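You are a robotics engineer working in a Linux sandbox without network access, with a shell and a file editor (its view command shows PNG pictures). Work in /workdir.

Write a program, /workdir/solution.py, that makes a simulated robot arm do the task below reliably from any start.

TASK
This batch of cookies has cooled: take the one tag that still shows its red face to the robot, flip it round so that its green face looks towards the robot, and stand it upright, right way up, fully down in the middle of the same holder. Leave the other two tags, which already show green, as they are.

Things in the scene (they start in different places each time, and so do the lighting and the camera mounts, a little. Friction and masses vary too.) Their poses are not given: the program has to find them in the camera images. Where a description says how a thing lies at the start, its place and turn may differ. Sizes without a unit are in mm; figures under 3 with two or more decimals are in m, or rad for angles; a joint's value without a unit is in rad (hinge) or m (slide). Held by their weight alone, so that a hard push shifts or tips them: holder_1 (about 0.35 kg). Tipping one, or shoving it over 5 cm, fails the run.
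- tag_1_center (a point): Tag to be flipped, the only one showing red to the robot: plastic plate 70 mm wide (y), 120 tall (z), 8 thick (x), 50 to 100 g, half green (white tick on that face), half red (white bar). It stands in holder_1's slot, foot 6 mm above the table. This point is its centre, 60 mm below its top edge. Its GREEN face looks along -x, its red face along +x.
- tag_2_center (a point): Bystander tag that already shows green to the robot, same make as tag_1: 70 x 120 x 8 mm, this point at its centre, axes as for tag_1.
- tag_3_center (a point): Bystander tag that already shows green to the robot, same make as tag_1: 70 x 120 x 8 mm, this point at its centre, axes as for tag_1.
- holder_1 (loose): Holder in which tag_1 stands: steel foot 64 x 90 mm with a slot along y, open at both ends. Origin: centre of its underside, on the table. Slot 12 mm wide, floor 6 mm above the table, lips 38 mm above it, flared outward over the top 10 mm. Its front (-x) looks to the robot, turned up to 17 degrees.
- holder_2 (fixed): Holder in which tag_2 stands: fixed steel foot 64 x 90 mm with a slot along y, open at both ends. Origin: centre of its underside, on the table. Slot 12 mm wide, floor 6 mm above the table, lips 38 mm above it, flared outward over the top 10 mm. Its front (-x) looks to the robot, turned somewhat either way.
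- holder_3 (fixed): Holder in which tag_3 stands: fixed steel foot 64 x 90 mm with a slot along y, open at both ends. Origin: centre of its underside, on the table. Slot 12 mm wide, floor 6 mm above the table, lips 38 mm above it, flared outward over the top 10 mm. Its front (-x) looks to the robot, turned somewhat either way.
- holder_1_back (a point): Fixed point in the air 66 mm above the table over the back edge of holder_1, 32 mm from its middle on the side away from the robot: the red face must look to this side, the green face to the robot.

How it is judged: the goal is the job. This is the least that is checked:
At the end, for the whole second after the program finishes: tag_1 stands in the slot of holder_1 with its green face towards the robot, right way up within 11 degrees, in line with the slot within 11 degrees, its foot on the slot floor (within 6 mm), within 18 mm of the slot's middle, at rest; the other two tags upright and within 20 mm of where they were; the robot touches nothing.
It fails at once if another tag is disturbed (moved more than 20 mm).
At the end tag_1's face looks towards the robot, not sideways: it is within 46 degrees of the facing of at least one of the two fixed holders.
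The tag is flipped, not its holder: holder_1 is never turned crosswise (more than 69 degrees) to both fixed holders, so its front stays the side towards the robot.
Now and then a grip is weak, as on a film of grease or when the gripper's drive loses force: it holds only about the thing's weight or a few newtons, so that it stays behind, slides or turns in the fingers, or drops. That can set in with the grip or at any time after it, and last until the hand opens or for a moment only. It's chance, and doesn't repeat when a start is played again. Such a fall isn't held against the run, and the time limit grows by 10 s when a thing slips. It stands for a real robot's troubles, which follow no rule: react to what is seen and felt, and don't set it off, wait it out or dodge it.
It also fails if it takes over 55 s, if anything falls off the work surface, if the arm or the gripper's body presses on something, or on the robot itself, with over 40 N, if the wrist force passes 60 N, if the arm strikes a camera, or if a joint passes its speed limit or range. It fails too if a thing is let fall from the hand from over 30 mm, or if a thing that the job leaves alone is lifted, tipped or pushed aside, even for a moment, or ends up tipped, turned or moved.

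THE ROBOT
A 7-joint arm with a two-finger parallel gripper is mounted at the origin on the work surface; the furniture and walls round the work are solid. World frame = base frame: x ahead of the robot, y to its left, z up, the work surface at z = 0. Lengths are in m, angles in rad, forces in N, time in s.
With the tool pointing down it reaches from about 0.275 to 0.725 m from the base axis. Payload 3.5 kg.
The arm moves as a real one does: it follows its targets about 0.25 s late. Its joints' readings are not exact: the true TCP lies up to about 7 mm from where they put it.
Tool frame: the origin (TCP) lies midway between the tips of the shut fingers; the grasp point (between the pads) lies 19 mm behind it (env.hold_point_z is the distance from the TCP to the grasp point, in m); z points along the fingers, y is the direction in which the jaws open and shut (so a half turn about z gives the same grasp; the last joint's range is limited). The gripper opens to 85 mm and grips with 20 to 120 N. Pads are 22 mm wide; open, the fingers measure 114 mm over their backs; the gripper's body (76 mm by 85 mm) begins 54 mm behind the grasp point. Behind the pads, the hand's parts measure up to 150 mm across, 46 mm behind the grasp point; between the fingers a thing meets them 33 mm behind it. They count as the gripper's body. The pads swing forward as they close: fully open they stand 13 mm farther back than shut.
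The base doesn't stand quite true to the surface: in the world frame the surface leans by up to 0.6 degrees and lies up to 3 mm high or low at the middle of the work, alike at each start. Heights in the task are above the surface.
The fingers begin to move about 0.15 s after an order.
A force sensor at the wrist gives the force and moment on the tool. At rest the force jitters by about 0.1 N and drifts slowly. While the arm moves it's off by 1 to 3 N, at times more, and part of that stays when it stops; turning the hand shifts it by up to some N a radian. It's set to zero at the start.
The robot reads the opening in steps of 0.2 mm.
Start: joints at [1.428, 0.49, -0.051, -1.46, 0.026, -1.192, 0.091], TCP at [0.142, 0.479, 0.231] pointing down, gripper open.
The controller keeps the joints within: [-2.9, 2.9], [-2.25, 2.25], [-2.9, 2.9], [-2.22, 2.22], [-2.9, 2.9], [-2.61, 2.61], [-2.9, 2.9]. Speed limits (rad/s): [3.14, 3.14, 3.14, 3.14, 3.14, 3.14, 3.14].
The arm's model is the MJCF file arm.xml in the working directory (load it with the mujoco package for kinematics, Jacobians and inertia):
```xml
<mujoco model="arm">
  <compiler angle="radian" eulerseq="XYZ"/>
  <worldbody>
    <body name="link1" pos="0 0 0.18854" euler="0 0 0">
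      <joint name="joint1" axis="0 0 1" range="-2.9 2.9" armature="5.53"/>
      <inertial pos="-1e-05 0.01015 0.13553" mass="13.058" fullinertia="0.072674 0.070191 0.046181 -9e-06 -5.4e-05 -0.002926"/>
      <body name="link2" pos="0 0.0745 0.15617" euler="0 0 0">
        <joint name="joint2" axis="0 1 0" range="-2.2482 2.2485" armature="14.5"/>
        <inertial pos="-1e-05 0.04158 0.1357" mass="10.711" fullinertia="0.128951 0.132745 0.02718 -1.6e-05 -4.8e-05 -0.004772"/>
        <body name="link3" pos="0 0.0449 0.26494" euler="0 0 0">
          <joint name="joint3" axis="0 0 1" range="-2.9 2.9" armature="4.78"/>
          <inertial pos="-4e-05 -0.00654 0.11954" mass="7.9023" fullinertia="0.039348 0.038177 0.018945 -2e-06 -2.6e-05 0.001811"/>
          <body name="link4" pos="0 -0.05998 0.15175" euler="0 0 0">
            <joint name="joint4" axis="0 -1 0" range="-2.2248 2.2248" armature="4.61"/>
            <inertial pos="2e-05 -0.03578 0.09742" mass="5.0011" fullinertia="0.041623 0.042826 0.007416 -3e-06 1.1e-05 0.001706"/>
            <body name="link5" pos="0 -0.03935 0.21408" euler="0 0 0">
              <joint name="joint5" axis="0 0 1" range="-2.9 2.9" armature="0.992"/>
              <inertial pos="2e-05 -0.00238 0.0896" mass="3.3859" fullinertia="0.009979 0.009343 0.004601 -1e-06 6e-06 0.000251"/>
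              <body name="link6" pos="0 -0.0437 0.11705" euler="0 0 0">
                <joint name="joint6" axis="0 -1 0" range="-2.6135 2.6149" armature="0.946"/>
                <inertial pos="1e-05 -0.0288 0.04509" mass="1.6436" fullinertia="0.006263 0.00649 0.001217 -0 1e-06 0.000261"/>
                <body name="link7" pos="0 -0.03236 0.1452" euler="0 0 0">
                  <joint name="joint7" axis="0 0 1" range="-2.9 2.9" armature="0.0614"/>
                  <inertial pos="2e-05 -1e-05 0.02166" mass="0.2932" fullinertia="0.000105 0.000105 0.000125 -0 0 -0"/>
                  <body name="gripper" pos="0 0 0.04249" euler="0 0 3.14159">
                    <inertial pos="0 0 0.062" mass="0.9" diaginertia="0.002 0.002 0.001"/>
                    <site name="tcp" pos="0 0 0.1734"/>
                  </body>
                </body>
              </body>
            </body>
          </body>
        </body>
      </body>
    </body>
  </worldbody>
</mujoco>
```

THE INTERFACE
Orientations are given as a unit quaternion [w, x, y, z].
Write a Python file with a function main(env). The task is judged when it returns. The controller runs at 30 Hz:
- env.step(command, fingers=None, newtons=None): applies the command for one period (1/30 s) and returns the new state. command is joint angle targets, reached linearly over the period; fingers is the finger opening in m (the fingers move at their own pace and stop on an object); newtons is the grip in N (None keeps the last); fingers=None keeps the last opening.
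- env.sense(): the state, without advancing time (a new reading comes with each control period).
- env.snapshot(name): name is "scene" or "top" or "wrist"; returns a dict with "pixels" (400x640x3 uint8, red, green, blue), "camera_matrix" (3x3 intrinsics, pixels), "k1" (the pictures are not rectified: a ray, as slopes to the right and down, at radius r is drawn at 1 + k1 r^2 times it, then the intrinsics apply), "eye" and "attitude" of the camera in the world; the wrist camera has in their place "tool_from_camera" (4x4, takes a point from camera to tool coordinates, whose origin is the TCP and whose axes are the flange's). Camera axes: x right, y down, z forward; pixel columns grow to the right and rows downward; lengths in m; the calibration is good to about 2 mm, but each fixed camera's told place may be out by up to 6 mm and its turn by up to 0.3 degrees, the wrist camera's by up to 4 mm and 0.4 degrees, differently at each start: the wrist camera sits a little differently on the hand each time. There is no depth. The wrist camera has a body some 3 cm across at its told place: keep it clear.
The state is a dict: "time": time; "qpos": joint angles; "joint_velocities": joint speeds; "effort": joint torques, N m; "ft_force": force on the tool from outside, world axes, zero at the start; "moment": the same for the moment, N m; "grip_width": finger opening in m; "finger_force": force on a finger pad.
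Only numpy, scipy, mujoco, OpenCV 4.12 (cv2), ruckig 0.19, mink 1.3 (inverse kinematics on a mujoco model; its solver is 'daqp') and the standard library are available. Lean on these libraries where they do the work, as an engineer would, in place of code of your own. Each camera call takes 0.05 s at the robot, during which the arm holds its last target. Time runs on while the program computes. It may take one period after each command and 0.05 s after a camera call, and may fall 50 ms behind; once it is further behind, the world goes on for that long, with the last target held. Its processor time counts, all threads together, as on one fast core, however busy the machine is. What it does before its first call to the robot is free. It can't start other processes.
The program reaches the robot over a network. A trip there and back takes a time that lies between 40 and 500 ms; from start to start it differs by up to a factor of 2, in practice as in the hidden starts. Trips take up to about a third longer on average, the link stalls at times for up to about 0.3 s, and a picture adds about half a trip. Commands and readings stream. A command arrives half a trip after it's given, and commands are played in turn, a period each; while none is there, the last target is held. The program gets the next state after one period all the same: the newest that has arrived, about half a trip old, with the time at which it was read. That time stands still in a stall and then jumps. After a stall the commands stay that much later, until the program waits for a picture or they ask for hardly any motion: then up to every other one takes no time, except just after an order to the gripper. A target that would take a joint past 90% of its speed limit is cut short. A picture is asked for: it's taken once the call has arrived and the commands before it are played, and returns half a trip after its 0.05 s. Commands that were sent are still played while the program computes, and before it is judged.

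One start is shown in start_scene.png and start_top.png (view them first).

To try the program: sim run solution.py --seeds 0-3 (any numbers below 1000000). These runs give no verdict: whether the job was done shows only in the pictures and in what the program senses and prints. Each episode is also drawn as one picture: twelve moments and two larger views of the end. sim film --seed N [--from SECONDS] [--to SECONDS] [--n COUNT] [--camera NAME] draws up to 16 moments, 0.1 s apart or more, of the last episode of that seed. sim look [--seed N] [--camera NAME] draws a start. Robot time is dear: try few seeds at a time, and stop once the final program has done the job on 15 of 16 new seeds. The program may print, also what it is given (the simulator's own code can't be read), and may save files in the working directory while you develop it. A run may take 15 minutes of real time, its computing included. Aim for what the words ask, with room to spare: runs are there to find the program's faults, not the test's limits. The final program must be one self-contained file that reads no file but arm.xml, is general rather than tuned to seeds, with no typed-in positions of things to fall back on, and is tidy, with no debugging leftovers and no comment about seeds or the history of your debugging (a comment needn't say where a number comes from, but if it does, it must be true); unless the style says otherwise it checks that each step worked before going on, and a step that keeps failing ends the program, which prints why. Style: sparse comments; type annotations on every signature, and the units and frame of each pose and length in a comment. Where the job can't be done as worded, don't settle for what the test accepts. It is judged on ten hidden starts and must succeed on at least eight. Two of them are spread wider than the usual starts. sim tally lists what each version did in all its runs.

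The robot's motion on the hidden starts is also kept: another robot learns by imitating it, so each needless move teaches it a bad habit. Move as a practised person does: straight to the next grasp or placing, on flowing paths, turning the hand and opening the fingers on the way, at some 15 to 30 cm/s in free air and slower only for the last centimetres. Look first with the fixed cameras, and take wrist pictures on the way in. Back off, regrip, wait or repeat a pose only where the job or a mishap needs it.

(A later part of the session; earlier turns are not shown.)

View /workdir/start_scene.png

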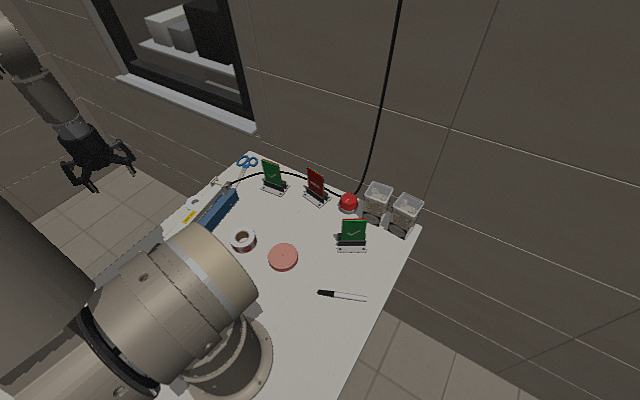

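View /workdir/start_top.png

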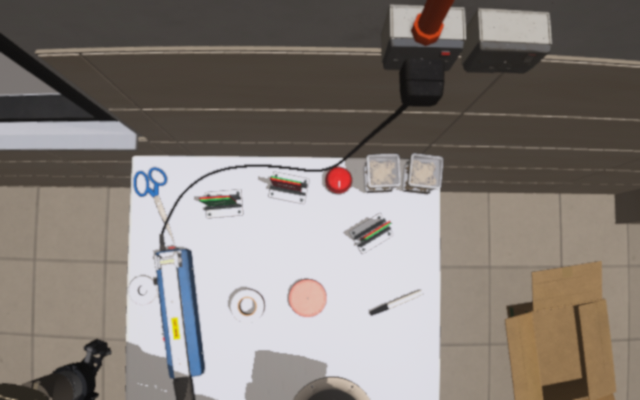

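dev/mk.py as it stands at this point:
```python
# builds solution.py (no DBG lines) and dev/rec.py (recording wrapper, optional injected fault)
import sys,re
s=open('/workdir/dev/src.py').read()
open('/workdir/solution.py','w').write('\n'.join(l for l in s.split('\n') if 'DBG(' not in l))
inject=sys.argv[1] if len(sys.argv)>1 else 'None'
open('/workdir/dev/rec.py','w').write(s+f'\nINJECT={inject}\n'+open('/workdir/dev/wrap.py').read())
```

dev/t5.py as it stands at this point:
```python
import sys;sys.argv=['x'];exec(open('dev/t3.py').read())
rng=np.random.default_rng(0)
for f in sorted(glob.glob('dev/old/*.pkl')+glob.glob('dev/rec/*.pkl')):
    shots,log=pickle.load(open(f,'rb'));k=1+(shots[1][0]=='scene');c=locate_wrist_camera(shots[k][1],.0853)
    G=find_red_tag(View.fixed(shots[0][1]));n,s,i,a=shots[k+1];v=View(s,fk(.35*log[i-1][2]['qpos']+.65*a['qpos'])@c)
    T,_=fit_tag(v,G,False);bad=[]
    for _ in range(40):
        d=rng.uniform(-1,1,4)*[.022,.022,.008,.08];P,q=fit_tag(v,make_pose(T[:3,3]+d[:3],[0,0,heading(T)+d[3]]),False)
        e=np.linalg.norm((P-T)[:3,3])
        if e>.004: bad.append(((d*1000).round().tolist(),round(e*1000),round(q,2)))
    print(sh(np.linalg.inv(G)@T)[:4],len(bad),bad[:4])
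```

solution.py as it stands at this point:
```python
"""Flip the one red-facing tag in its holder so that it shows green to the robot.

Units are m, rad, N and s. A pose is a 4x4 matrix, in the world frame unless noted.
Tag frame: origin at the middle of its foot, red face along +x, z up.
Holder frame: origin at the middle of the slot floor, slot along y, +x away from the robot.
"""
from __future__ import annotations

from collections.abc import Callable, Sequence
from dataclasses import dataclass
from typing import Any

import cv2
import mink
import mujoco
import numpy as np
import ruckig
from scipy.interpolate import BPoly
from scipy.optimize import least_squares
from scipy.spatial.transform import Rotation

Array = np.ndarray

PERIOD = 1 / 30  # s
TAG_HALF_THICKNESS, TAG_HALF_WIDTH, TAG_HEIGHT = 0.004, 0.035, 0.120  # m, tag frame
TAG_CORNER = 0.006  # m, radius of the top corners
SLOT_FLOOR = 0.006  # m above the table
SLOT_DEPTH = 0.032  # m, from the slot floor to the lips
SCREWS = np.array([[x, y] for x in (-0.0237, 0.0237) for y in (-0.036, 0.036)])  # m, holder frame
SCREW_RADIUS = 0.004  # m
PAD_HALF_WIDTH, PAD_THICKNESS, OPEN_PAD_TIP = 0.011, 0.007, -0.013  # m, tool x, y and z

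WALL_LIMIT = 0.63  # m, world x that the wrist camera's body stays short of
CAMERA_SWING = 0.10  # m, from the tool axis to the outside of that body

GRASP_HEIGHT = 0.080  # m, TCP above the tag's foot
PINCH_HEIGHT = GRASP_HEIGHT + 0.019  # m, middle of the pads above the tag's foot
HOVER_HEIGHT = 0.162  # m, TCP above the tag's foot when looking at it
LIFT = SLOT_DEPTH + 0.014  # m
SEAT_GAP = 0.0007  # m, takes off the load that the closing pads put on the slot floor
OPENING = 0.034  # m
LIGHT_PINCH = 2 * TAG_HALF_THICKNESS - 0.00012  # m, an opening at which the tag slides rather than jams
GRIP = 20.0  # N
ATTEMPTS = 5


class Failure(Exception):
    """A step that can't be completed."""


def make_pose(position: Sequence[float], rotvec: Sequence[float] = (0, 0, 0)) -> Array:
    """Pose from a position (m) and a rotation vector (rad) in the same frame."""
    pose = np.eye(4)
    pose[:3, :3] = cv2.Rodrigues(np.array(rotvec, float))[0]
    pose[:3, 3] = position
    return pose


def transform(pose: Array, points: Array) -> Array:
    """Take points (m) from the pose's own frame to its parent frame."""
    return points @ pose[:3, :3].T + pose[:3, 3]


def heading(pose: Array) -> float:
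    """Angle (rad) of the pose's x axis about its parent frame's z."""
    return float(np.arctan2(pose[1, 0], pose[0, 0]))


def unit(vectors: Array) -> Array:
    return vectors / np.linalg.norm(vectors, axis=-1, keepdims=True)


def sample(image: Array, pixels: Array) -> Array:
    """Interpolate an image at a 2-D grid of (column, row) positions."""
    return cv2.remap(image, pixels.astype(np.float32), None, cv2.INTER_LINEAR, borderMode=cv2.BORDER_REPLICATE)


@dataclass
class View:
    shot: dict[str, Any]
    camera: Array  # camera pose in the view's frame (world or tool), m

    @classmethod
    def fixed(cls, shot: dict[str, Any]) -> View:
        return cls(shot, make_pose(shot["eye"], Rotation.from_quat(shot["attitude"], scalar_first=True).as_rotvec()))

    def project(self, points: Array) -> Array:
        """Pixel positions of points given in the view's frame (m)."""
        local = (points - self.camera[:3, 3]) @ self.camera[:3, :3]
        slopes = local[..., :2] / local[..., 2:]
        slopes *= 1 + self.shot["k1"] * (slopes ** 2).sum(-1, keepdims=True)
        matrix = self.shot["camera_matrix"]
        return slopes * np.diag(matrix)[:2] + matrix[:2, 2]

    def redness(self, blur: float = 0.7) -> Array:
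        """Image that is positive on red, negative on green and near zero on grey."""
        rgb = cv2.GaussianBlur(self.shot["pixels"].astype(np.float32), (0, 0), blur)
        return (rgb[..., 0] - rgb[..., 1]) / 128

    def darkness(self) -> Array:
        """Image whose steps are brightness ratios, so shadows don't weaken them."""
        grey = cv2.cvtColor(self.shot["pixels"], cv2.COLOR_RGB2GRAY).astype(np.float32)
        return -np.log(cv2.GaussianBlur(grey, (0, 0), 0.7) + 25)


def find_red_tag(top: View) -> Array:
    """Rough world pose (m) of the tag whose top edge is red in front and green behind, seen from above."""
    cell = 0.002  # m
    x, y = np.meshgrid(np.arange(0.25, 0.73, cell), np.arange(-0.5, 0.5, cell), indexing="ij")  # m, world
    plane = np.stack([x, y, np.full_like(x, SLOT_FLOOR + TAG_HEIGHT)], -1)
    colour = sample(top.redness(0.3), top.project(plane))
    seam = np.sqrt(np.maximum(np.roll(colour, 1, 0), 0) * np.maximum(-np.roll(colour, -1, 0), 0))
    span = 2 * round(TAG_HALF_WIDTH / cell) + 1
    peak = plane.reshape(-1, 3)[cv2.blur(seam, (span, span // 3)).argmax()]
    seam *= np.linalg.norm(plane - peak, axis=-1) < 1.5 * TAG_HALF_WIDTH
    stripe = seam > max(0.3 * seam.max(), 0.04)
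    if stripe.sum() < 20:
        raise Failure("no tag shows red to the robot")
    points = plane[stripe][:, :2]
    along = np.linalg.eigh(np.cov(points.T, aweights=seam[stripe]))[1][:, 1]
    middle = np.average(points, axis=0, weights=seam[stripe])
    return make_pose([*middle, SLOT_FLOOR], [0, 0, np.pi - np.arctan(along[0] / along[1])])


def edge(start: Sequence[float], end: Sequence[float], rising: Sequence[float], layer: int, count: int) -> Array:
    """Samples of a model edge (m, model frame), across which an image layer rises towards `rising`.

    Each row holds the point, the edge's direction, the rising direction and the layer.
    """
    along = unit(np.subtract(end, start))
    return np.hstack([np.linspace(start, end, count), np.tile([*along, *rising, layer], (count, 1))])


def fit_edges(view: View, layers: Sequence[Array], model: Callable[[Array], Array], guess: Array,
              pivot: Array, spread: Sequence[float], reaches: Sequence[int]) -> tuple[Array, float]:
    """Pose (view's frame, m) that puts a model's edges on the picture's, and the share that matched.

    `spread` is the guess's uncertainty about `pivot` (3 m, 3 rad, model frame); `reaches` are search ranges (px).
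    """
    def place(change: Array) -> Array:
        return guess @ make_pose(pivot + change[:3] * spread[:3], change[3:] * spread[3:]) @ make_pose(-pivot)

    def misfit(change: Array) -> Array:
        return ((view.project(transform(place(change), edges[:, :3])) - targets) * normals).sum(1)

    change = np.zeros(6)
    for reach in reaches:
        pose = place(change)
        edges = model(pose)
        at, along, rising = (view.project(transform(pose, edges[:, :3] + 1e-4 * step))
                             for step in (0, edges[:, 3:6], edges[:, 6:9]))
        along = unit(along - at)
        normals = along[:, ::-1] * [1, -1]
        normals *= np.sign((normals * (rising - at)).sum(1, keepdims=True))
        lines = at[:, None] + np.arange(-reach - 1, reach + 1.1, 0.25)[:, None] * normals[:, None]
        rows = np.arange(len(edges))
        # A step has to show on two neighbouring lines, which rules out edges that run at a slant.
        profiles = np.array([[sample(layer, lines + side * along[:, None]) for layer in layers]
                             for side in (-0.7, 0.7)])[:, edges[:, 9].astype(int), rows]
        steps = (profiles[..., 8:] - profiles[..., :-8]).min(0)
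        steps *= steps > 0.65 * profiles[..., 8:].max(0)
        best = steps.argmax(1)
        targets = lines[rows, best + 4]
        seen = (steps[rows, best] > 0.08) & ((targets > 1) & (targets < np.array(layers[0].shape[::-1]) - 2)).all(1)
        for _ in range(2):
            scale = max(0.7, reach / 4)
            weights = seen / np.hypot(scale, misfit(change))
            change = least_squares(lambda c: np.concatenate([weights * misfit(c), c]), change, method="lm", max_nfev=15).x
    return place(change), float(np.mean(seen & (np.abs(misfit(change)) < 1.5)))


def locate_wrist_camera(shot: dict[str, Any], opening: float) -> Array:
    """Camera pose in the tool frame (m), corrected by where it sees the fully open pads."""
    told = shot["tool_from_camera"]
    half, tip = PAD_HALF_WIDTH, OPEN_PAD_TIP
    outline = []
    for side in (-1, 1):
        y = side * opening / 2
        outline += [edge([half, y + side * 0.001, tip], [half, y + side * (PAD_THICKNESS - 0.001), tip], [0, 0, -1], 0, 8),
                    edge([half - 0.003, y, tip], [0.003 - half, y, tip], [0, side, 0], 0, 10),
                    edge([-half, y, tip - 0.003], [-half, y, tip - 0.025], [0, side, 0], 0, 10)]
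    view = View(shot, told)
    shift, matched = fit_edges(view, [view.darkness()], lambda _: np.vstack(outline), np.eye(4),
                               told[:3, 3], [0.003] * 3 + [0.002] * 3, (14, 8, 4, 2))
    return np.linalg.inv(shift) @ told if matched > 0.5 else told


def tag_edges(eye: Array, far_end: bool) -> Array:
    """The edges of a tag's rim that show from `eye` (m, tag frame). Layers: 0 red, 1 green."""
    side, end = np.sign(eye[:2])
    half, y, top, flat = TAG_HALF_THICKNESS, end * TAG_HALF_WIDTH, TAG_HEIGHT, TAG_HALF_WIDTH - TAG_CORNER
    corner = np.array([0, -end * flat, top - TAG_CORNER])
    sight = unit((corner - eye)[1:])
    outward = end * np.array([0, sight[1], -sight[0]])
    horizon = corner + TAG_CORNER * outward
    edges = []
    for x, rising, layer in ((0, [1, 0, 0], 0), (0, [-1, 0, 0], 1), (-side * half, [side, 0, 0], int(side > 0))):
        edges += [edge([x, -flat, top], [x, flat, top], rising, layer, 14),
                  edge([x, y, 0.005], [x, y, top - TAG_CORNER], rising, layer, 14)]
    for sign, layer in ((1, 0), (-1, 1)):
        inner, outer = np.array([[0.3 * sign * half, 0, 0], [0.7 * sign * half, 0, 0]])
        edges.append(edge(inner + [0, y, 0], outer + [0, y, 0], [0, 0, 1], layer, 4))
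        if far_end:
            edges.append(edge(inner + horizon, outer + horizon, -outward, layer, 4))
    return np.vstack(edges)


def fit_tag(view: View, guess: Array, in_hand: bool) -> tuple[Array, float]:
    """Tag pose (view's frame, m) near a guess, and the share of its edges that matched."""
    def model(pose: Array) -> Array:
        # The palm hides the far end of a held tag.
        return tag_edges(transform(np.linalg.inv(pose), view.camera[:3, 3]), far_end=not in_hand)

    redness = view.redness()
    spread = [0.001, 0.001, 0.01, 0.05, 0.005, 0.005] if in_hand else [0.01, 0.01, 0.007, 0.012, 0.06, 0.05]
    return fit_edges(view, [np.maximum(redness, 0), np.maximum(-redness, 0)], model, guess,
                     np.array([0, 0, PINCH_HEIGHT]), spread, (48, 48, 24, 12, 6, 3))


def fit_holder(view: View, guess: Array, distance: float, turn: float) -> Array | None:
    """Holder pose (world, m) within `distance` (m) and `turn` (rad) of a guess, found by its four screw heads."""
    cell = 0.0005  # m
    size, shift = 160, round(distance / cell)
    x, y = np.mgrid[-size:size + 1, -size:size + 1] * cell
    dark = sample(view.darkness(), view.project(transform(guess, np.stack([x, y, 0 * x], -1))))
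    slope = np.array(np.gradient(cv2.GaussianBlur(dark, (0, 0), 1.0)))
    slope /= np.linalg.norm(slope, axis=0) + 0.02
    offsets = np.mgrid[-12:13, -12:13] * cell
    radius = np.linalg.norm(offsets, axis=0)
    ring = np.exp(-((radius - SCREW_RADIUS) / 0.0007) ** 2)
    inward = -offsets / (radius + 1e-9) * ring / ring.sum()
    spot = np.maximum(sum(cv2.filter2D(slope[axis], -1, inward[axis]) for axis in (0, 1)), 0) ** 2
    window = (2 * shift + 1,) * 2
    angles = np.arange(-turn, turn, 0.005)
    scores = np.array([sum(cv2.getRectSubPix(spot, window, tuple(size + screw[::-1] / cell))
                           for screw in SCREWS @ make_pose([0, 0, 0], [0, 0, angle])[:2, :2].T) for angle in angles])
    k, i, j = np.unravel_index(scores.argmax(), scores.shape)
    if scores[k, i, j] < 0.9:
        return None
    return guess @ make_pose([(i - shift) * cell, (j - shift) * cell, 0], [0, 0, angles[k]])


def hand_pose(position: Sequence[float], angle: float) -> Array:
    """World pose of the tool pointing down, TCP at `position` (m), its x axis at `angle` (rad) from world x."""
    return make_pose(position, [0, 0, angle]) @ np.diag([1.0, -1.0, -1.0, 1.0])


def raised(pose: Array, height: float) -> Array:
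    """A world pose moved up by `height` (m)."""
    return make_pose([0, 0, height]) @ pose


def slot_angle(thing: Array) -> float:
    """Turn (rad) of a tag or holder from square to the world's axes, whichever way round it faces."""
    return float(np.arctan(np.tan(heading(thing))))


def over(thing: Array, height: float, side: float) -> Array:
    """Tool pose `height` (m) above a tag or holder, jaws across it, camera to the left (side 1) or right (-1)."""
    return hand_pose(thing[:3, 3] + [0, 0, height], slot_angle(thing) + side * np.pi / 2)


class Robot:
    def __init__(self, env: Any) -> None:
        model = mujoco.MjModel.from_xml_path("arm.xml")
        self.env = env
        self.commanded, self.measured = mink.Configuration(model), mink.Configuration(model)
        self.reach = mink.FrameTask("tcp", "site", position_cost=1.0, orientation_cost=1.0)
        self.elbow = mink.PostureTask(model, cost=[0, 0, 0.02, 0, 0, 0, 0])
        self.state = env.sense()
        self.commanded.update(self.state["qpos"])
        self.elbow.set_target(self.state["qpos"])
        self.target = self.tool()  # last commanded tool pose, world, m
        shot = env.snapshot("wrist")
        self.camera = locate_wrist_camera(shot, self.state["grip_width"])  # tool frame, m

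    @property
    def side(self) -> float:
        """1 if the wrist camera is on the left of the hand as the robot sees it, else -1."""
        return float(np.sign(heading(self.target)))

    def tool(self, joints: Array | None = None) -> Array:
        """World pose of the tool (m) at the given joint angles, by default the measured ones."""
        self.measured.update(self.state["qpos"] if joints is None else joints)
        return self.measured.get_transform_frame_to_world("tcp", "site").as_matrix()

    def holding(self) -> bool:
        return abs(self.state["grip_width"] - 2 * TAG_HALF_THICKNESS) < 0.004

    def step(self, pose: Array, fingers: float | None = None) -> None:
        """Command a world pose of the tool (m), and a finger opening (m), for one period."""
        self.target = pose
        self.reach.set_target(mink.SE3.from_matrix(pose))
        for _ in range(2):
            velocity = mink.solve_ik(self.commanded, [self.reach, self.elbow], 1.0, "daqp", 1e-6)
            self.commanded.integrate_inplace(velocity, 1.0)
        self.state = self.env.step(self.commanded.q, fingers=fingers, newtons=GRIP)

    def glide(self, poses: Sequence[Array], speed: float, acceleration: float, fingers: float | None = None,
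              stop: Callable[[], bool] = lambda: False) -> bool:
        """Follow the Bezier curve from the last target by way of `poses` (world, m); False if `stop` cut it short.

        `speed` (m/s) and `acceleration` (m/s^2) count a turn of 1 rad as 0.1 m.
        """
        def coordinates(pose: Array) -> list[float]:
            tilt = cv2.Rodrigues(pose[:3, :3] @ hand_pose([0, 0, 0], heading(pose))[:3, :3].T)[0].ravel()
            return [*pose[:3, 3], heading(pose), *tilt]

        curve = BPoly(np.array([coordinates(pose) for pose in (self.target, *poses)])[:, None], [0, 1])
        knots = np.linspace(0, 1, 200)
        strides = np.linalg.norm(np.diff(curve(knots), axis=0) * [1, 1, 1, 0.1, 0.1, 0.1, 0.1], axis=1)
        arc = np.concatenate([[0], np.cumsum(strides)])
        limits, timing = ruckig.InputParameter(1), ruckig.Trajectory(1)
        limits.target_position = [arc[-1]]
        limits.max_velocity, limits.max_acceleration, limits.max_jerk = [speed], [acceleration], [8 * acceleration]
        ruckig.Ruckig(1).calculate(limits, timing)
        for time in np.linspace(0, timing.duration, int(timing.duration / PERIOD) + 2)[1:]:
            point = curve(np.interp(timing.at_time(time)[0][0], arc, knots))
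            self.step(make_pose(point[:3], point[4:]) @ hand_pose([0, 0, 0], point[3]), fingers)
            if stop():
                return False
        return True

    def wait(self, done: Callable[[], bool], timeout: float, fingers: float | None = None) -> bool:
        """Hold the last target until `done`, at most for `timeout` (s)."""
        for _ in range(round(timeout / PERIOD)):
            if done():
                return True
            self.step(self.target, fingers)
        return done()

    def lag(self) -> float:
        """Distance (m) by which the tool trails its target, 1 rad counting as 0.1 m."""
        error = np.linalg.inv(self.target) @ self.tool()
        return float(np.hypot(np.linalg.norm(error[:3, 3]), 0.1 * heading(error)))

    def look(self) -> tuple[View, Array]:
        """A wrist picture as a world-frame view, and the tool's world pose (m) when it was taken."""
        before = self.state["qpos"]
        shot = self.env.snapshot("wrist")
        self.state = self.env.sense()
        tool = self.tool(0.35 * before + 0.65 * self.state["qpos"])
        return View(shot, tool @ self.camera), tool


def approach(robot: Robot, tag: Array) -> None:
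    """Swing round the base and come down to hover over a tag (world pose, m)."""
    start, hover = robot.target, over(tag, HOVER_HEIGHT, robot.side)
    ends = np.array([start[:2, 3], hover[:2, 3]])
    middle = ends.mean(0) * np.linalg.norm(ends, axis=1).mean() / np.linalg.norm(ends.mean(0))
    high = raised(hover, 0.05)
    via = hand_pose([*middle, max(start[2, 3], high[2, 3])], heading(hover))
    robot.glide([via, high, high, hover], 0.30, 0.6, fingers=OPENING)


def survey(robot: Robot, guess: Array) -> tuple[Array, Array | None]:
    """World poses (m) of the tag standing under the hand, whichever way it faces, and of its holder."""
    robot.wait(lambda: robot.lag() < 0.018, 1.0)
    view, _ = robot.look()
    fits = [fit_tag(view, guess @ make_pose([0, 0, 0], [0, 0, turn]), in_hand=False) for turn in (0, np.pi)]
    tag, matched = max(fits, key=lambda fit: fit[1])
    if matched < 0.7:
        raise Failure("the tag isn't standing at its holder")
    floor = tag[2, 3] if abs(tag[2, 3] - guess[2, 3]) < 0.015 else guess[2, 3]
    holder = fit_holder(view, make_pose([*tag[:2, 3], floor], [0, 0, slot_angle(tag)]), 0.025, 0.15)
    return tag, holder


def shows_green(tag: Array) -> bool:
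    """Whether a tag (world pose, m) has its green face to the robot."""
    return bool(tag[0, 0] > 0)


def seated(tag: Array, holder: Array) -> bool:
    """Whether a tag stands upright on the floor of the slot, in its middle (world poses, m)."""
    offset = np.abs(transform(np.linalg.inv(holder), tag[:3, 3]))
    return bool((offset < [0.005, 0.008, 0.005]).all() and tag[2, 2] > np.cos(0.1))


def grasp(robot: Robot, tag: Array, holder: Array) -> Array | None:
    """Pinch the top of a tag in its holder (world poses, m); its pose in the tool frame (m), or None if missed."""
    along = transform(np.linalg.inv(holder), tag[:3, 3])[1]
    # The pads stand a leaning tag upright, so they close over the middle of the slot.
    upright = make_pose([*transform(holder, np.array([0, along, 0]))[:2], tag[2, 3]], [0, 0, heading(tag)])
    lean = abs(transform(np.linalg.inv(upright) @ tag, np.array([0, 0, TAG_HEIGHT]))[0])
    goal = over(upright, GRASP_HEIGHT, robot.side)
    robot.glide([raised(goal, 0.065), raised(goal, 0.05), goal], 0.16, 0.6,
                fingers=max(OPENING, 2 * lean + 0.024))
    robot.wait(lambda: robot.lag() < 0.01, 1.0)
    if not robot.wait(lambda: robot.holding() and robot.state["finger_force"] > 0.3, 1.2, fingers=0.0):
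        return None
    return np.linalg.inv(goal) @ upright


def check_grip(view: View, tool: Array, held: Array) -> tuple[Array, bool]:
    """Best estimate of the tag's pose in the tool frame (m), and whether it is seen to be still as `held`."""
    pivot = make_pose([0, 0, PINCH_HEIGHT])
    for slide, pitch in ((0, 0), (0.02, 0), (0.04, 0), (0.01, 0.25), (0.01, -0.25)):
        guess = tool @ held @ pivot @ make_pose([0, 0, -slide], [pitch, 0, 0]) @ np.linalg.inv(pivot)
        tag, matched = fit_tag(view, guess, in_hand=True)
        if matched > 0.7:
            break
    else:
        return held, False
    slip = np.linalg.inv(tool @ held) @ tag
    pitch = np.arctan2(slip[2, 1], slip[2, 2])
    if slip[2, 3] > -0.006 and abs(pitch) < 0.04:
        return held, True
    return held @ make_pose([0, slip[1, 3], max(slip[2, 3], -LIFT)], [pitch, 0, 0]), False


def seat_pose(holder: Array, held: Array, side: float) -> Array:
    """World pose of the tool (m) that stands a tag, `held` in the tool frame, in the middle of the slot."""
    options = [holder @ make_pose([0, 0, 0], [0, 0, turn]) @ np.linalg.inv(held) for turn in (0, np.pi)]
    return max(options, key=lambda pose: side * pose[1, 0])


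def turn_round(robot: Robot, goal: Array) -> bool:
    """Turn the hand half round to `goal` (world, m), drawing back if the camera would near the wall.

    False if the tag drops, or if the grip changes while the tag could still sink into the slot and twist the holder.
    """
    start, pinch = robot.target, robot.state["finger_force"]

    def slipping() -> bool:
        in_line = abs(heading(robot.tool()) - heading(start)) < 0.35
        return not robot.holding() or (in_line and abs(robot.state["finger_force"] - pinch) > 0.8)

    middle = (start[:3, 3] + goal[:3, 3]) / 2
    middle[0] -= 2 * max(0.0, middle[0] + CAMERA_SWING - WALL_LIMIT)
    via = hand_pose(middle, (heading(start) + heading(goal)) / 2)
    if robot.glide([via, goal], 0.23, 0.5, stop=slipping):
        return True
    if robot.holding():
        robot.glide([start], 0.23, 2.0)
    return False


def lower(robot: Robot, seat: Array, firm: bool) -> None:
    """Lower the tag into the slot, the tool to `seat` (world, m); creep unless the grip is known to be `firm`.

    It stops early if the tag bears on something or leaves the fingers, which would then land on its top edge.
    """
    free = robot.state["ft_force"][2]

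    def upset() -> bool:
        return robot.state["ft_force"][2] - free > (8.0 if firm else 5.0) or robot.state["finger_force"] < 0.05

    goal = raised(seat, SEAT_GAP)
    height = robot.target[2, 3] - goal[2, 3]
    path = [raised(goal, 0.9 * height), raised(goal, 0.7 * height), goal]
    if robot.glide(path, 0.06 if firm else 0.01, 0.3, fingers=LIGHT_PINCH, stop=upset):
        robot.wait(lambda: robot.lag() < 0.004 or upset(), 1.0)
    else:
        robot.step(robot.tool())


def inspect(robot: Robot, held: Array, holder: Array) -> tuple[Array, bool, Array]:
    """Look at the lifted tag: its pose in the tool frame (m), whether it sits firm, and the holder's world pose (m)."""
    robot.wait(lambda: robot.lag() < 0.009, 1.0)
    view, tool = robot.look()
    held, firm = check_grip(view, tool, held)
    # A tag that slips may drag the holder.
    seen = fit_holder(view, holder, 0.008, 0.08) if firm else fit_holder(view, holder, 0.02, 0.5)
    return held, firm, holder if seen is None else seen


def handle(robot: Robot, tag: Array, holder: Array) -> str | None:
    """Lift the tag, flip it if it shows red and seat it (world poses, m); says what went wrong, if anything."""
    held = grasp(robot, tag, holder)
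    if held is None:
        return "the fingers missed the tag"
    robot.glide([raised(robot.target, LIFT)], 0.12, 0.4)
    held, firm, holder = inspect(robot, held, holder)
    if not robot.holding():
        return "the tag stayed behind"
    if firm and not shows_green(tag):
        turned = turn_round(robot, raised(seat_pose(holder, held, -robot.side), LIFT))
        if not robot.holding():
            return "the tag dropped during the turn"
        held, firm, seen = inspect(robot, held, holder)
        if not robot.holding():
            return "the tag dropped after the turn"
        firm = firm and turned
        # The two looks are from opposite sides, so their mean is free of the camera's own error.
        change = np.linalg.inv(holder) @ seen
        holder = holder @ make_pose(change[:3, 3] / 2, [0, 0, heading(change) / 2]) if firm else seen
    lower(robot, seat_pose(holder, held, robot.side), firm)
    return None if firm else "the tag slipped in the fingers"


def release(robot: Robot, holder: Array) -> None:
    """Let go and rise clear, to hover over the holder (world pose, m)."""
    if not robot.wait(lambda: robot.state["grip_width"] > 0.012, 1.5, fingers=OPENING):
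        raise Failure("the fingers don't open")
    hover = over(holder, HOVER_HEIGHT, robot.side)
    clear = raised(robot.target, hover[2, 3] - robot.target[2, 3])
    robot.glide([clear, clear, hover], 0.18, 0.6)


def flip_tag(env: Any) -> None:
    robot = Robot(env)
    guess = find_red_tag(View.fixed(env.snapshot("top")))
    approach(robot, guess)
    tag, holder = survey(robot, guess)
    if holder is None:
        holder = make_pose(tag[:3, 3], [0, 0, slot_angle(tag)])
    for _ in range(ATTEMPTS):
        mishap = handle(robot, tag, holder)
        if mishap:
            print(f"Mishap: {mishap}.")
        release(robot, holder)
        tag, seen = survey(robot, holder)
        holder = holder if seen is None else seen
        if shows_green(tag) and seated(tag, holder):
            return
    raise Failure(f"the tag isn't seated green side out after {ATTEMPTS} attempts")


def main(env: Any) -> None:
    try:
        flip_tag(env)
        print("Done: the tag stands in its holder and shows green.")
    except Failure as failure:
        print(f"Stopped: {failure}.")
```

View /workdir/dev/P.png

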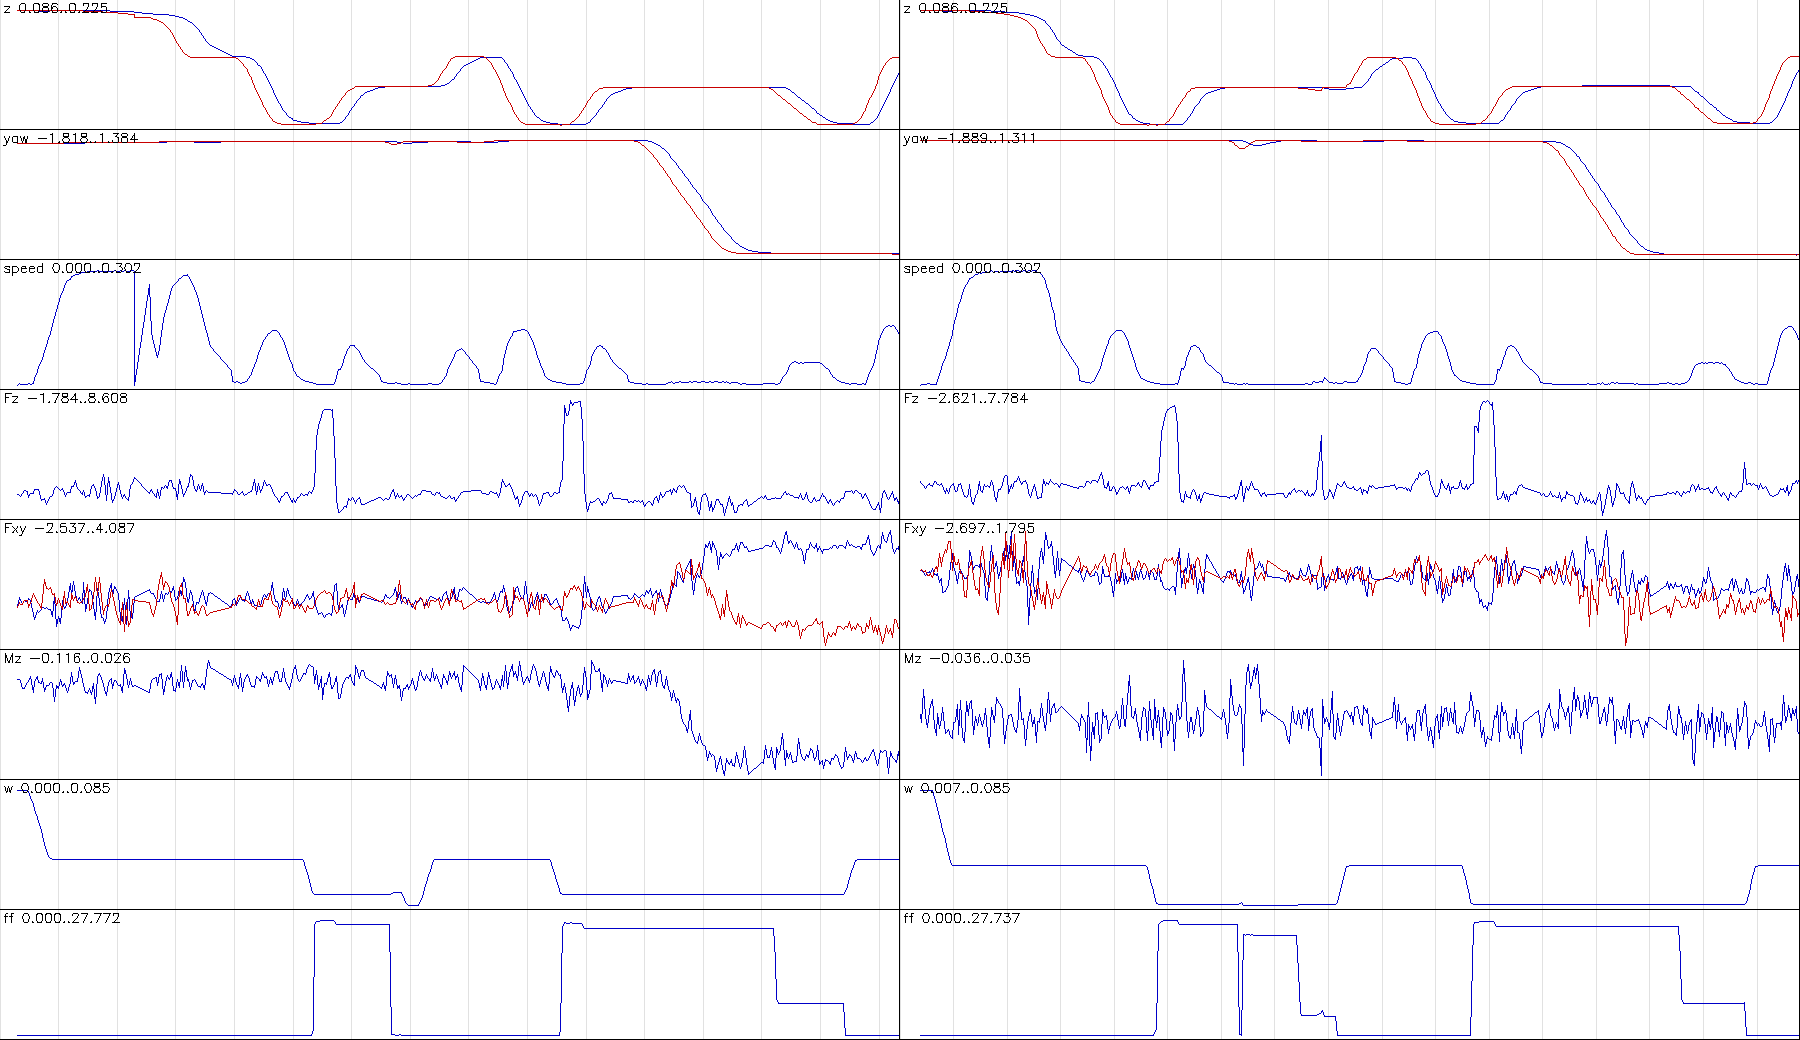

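```bash
cd /workdir; python - <<'E'
s=open('dev/src.py').read()
def sub(a,b):
    global s
    assert a in s,a
    s=s.replace(a,b)
sub('''
WALL_LIMIT = 0.63  # m, world x that the wrist camera's body stays short of
CAMERA_SWING = 0.10  # m, from the tool axis to the outside of that body
''','''CAMERA_SWING = 0.10  # m, from the tool axis to the outside of the wrist camera's body
''')
sub("def edge(",'''def room_behind(top: View, tag: Array) -> float:
    """Distance (m, along world x) from a tag (world pose) to the table's far edge, beyond which stands the wall."""
    distances = np.arange(0.04, 0.3, 0.002)  # m
    x, y = np.meshgrid(tag[0, 3] + distances, np.linspace(-0.3, 0.3, 60))  # m, world
    dark = sample(top.darkness(), top.project(np.stack([x, y, 0 * x], -1)))
    return float(distances[2 + np.argmax((dark[:, 4:] - dark[:, :-4]).mean(0))])


def edge(''')
sub("def turn_round(robot: Robot, goal: Array) -> bool:\n    \"\"\"Turn the hand half round to `goal` (world, m), drawing back if the camera would near the wall.","def turn_round(robot: Robot, goal: Array, far_edge: float) -> bool:\n    \"\"\"Turn the hand half round to `goal` (world, m), drawing back to keep the camera short of `far_edge` (world x, m).")
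sub("WALL_LIMIT","far_edge")
sub("def handle(robot: Robot, tag: Array, holder: Array) ->","def handle(robot: Robot, tag: Array, holder: Array, far_edge: float) ->")
sub("seat it (world poses, m); says","seat it (all in the world frame, m); says")
sub("-robot.side), LIFT))","-robot.side), LIFT), far_edge)")
sub("handle(robot, tag, holder)","handle(robot, tag, holder, far_edge)")
sub('''    guess = find_red_tag(View.fixed(env.snapshot("top")))
''','''    top = View.fixed(env.snapshot("top"))
    guess = find_red_tag(top)
''')
sub('''    if holder is None:
        holder = make_pose(tag''','''    far_edge = tag[0, 3] + room_behind(top, guess)  # m, world x
    if holder is None:
        holder = make_pose(tag''')
sub('''        if shows_green(tag) and seated(tag, holder):
            return
''','''        if shows_green(tag) and seated(tag, holder):
            offset = np.linalg.norm(tag[:2, 3] - holder[:2, 3])  # m
            print(f"Done: the tag shows green, {1000 * offset:.1f} mm from the middle of its slot.")
            return
''')
sub('''        print("Done: the tag stands in its holder and shows green.")\n''','')
sub("        tool = self.tool(0.35","        # The picture is taken between the two readings, while the arm is still settling.\n        tool = self.tool(0.35")
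sub('''        for _ in range(2):
            scale = max(0.7, reach / 4)
            weights = seen / np.hypot(scale, misfit(change))
            change = least_squares(lambda c: np.concatenate([weights * misfit(c), c]), change, method="lm", max_nfev=15).x
''','''        for _ in range(2):
            weights = seen / np.hypot(max(0.7, reach / 4), misfit(change))
            change = least_squares(lambda trial: np.concatenate([weights * misfit(trial), trial]), change,
                                   method="lm", max_nfev=15).x
''')
sub('''        y = side * opening / 2
        outline += [edge([half, y + side * 0.001, tip], [half, y + side * (PAD_THICKNESS - 0.001), tip], [0, 0, -1], 0, 8),
''','''        y = side * opening / 2  # m, tool frame
        back = y + side * (PAD_THICKNESS - 0.001)
        outline += [edge([half, y + side * 0.001, tip], [half, back, tip], [0, 0, -1], 0, 8),
''')
sub("corrected by where it sees the fully open pads.","corrected by where it sees the pads at their full `opening` (m).")
sub('"""Tool pose `height` (m) above a tag or holder,','"""World tool pose `height` (m) above a tag or holder,')
sub("def inspect(","def look_at_lifted(");sub("= inspect(","= look_at_lifted(")
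sub('"""Look at the lifted tag: its pose in the tool frame (m), whether it sits firm, and the holder\'s world pose (m)."""','"""The tag\'s pose in the tool frame (m), whether it sits firm there, and the holder\'s world pose (m)."""')
sub('"""Best estimate of the tag\'s pose in the tool frame (m), and whether it is seen to be still as `held`."""','"""The tag\'s pose in the frame of `tool` (m; `tool` is a world pose), and whether it is still as `held`."""')
sub("HOVER_HEIGHT = 0.162  # m, TCP above the tag's foot when looking at it\nLIFT = SLOT_DEPTH + 0.014  # m","HOVER_HEIGHT = 0.162  # m, TCP above the tag's foot when looking at it\nLIFT = SLOT_DEPTH + 0.014  # m, world z")
sub("OPENING = 0.034  # m","OPENING = 0.034  # m, between the pads")
sub("SCREW_RADIUS = 0.004  # m","SCREW_RADIUS = 0.004  # m, of a screw's head")
open('dev/src.py','w').write(s)
E
python dev/mk.py; awk 'length>120{print FILENAME": "FNR}' solution.py; grep -c DBG solution.py
cat > dev/t6.py <<'E'
import sys,glob,pickle
exec(open('dev/src.py').read())
fe=fit_edges
def fit_edges(*a):
    r=fe(*a);print('   cam',(r[0][:3,3]*1000).round(1),round(r[1],2));return r
L=[]
for f in sorted(glob.glob('dev/old/*.pkl')+glob.glob('dev/rec/*.pkl')):
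    sh,_=pickle.load(open(f,'rb'));L.append(([s[1] for s in sh if s[0]=='top'][0],[s[1] for s in sh if s[0]=='wrist'][0]))
for t,w in L:
    v=View.fixed(t);G=find_red_tag(v);print(G[:2,3].round(3),round(G[0,3]+room_behind(v,G),3),end='');locate_wrist_camera(w,.0853)
E
python dev/t6.py
```

```text
solution.py: 477
0
[0.493 0.243] 0.633   cam [-3.6  0.5 -2.1] 0.82
[0.465 0.111] 0.625   cam [-3.4 -3.6 -1.6] 0.82
[0.468 0.108] 0.63   cam [-1.3 -0.7 -2.8] 0.82
[ 0.477 -0.189] 0.635   cam [-4.2 -0.2 -0.9] 0.75
[ 0.412 -0.048] 0.624   cam [-1.2 -0.6  2.5] 0.8
[0.429 0.139] 0.629   cam [1.2 0.3 0.8] 0.73
[0.445 0.186] 0.631   cam [-1.5  0.5 -4. ] 0.82
[0.497 0.182] 0.633   cam [-1.6 -1.8 -2.1] 0.77
[0.407 0.244] 0.629   cam [-4.  -3.3  0.6] 0.82
[ 0.415 -0.066] 0.621   cam [-4.4  0.4 -0.4] 0.79
[0.521 0.159] 0.631   cam [-0.4 -1.1 -3.5] 0.8
[0.552 0.279] 0.634   cam [-1.8  1.3 -2.6] 0.77
[0.417 0.079] 0.627   cam [-3.4  0.1 -1.5] 0.82
[ 0.45 -0.17] 0.628   cam [-1.1 -4.4 -3. ] 0.8
[0.468 0.212] 0.628   cam [-3.8 -1.4 -3.1] 0.75
[ 0.425 -0.138] 0.625   cam [ 0.9 -1.4 -3.5] 0.64
[ 0.474 -0.127] 0.63   cam [-3.7 -0.3 -4.1] 0.82
[0.479 0.036] 0.631   cam [-2.2 -2.8 -1.2] 0.75
```

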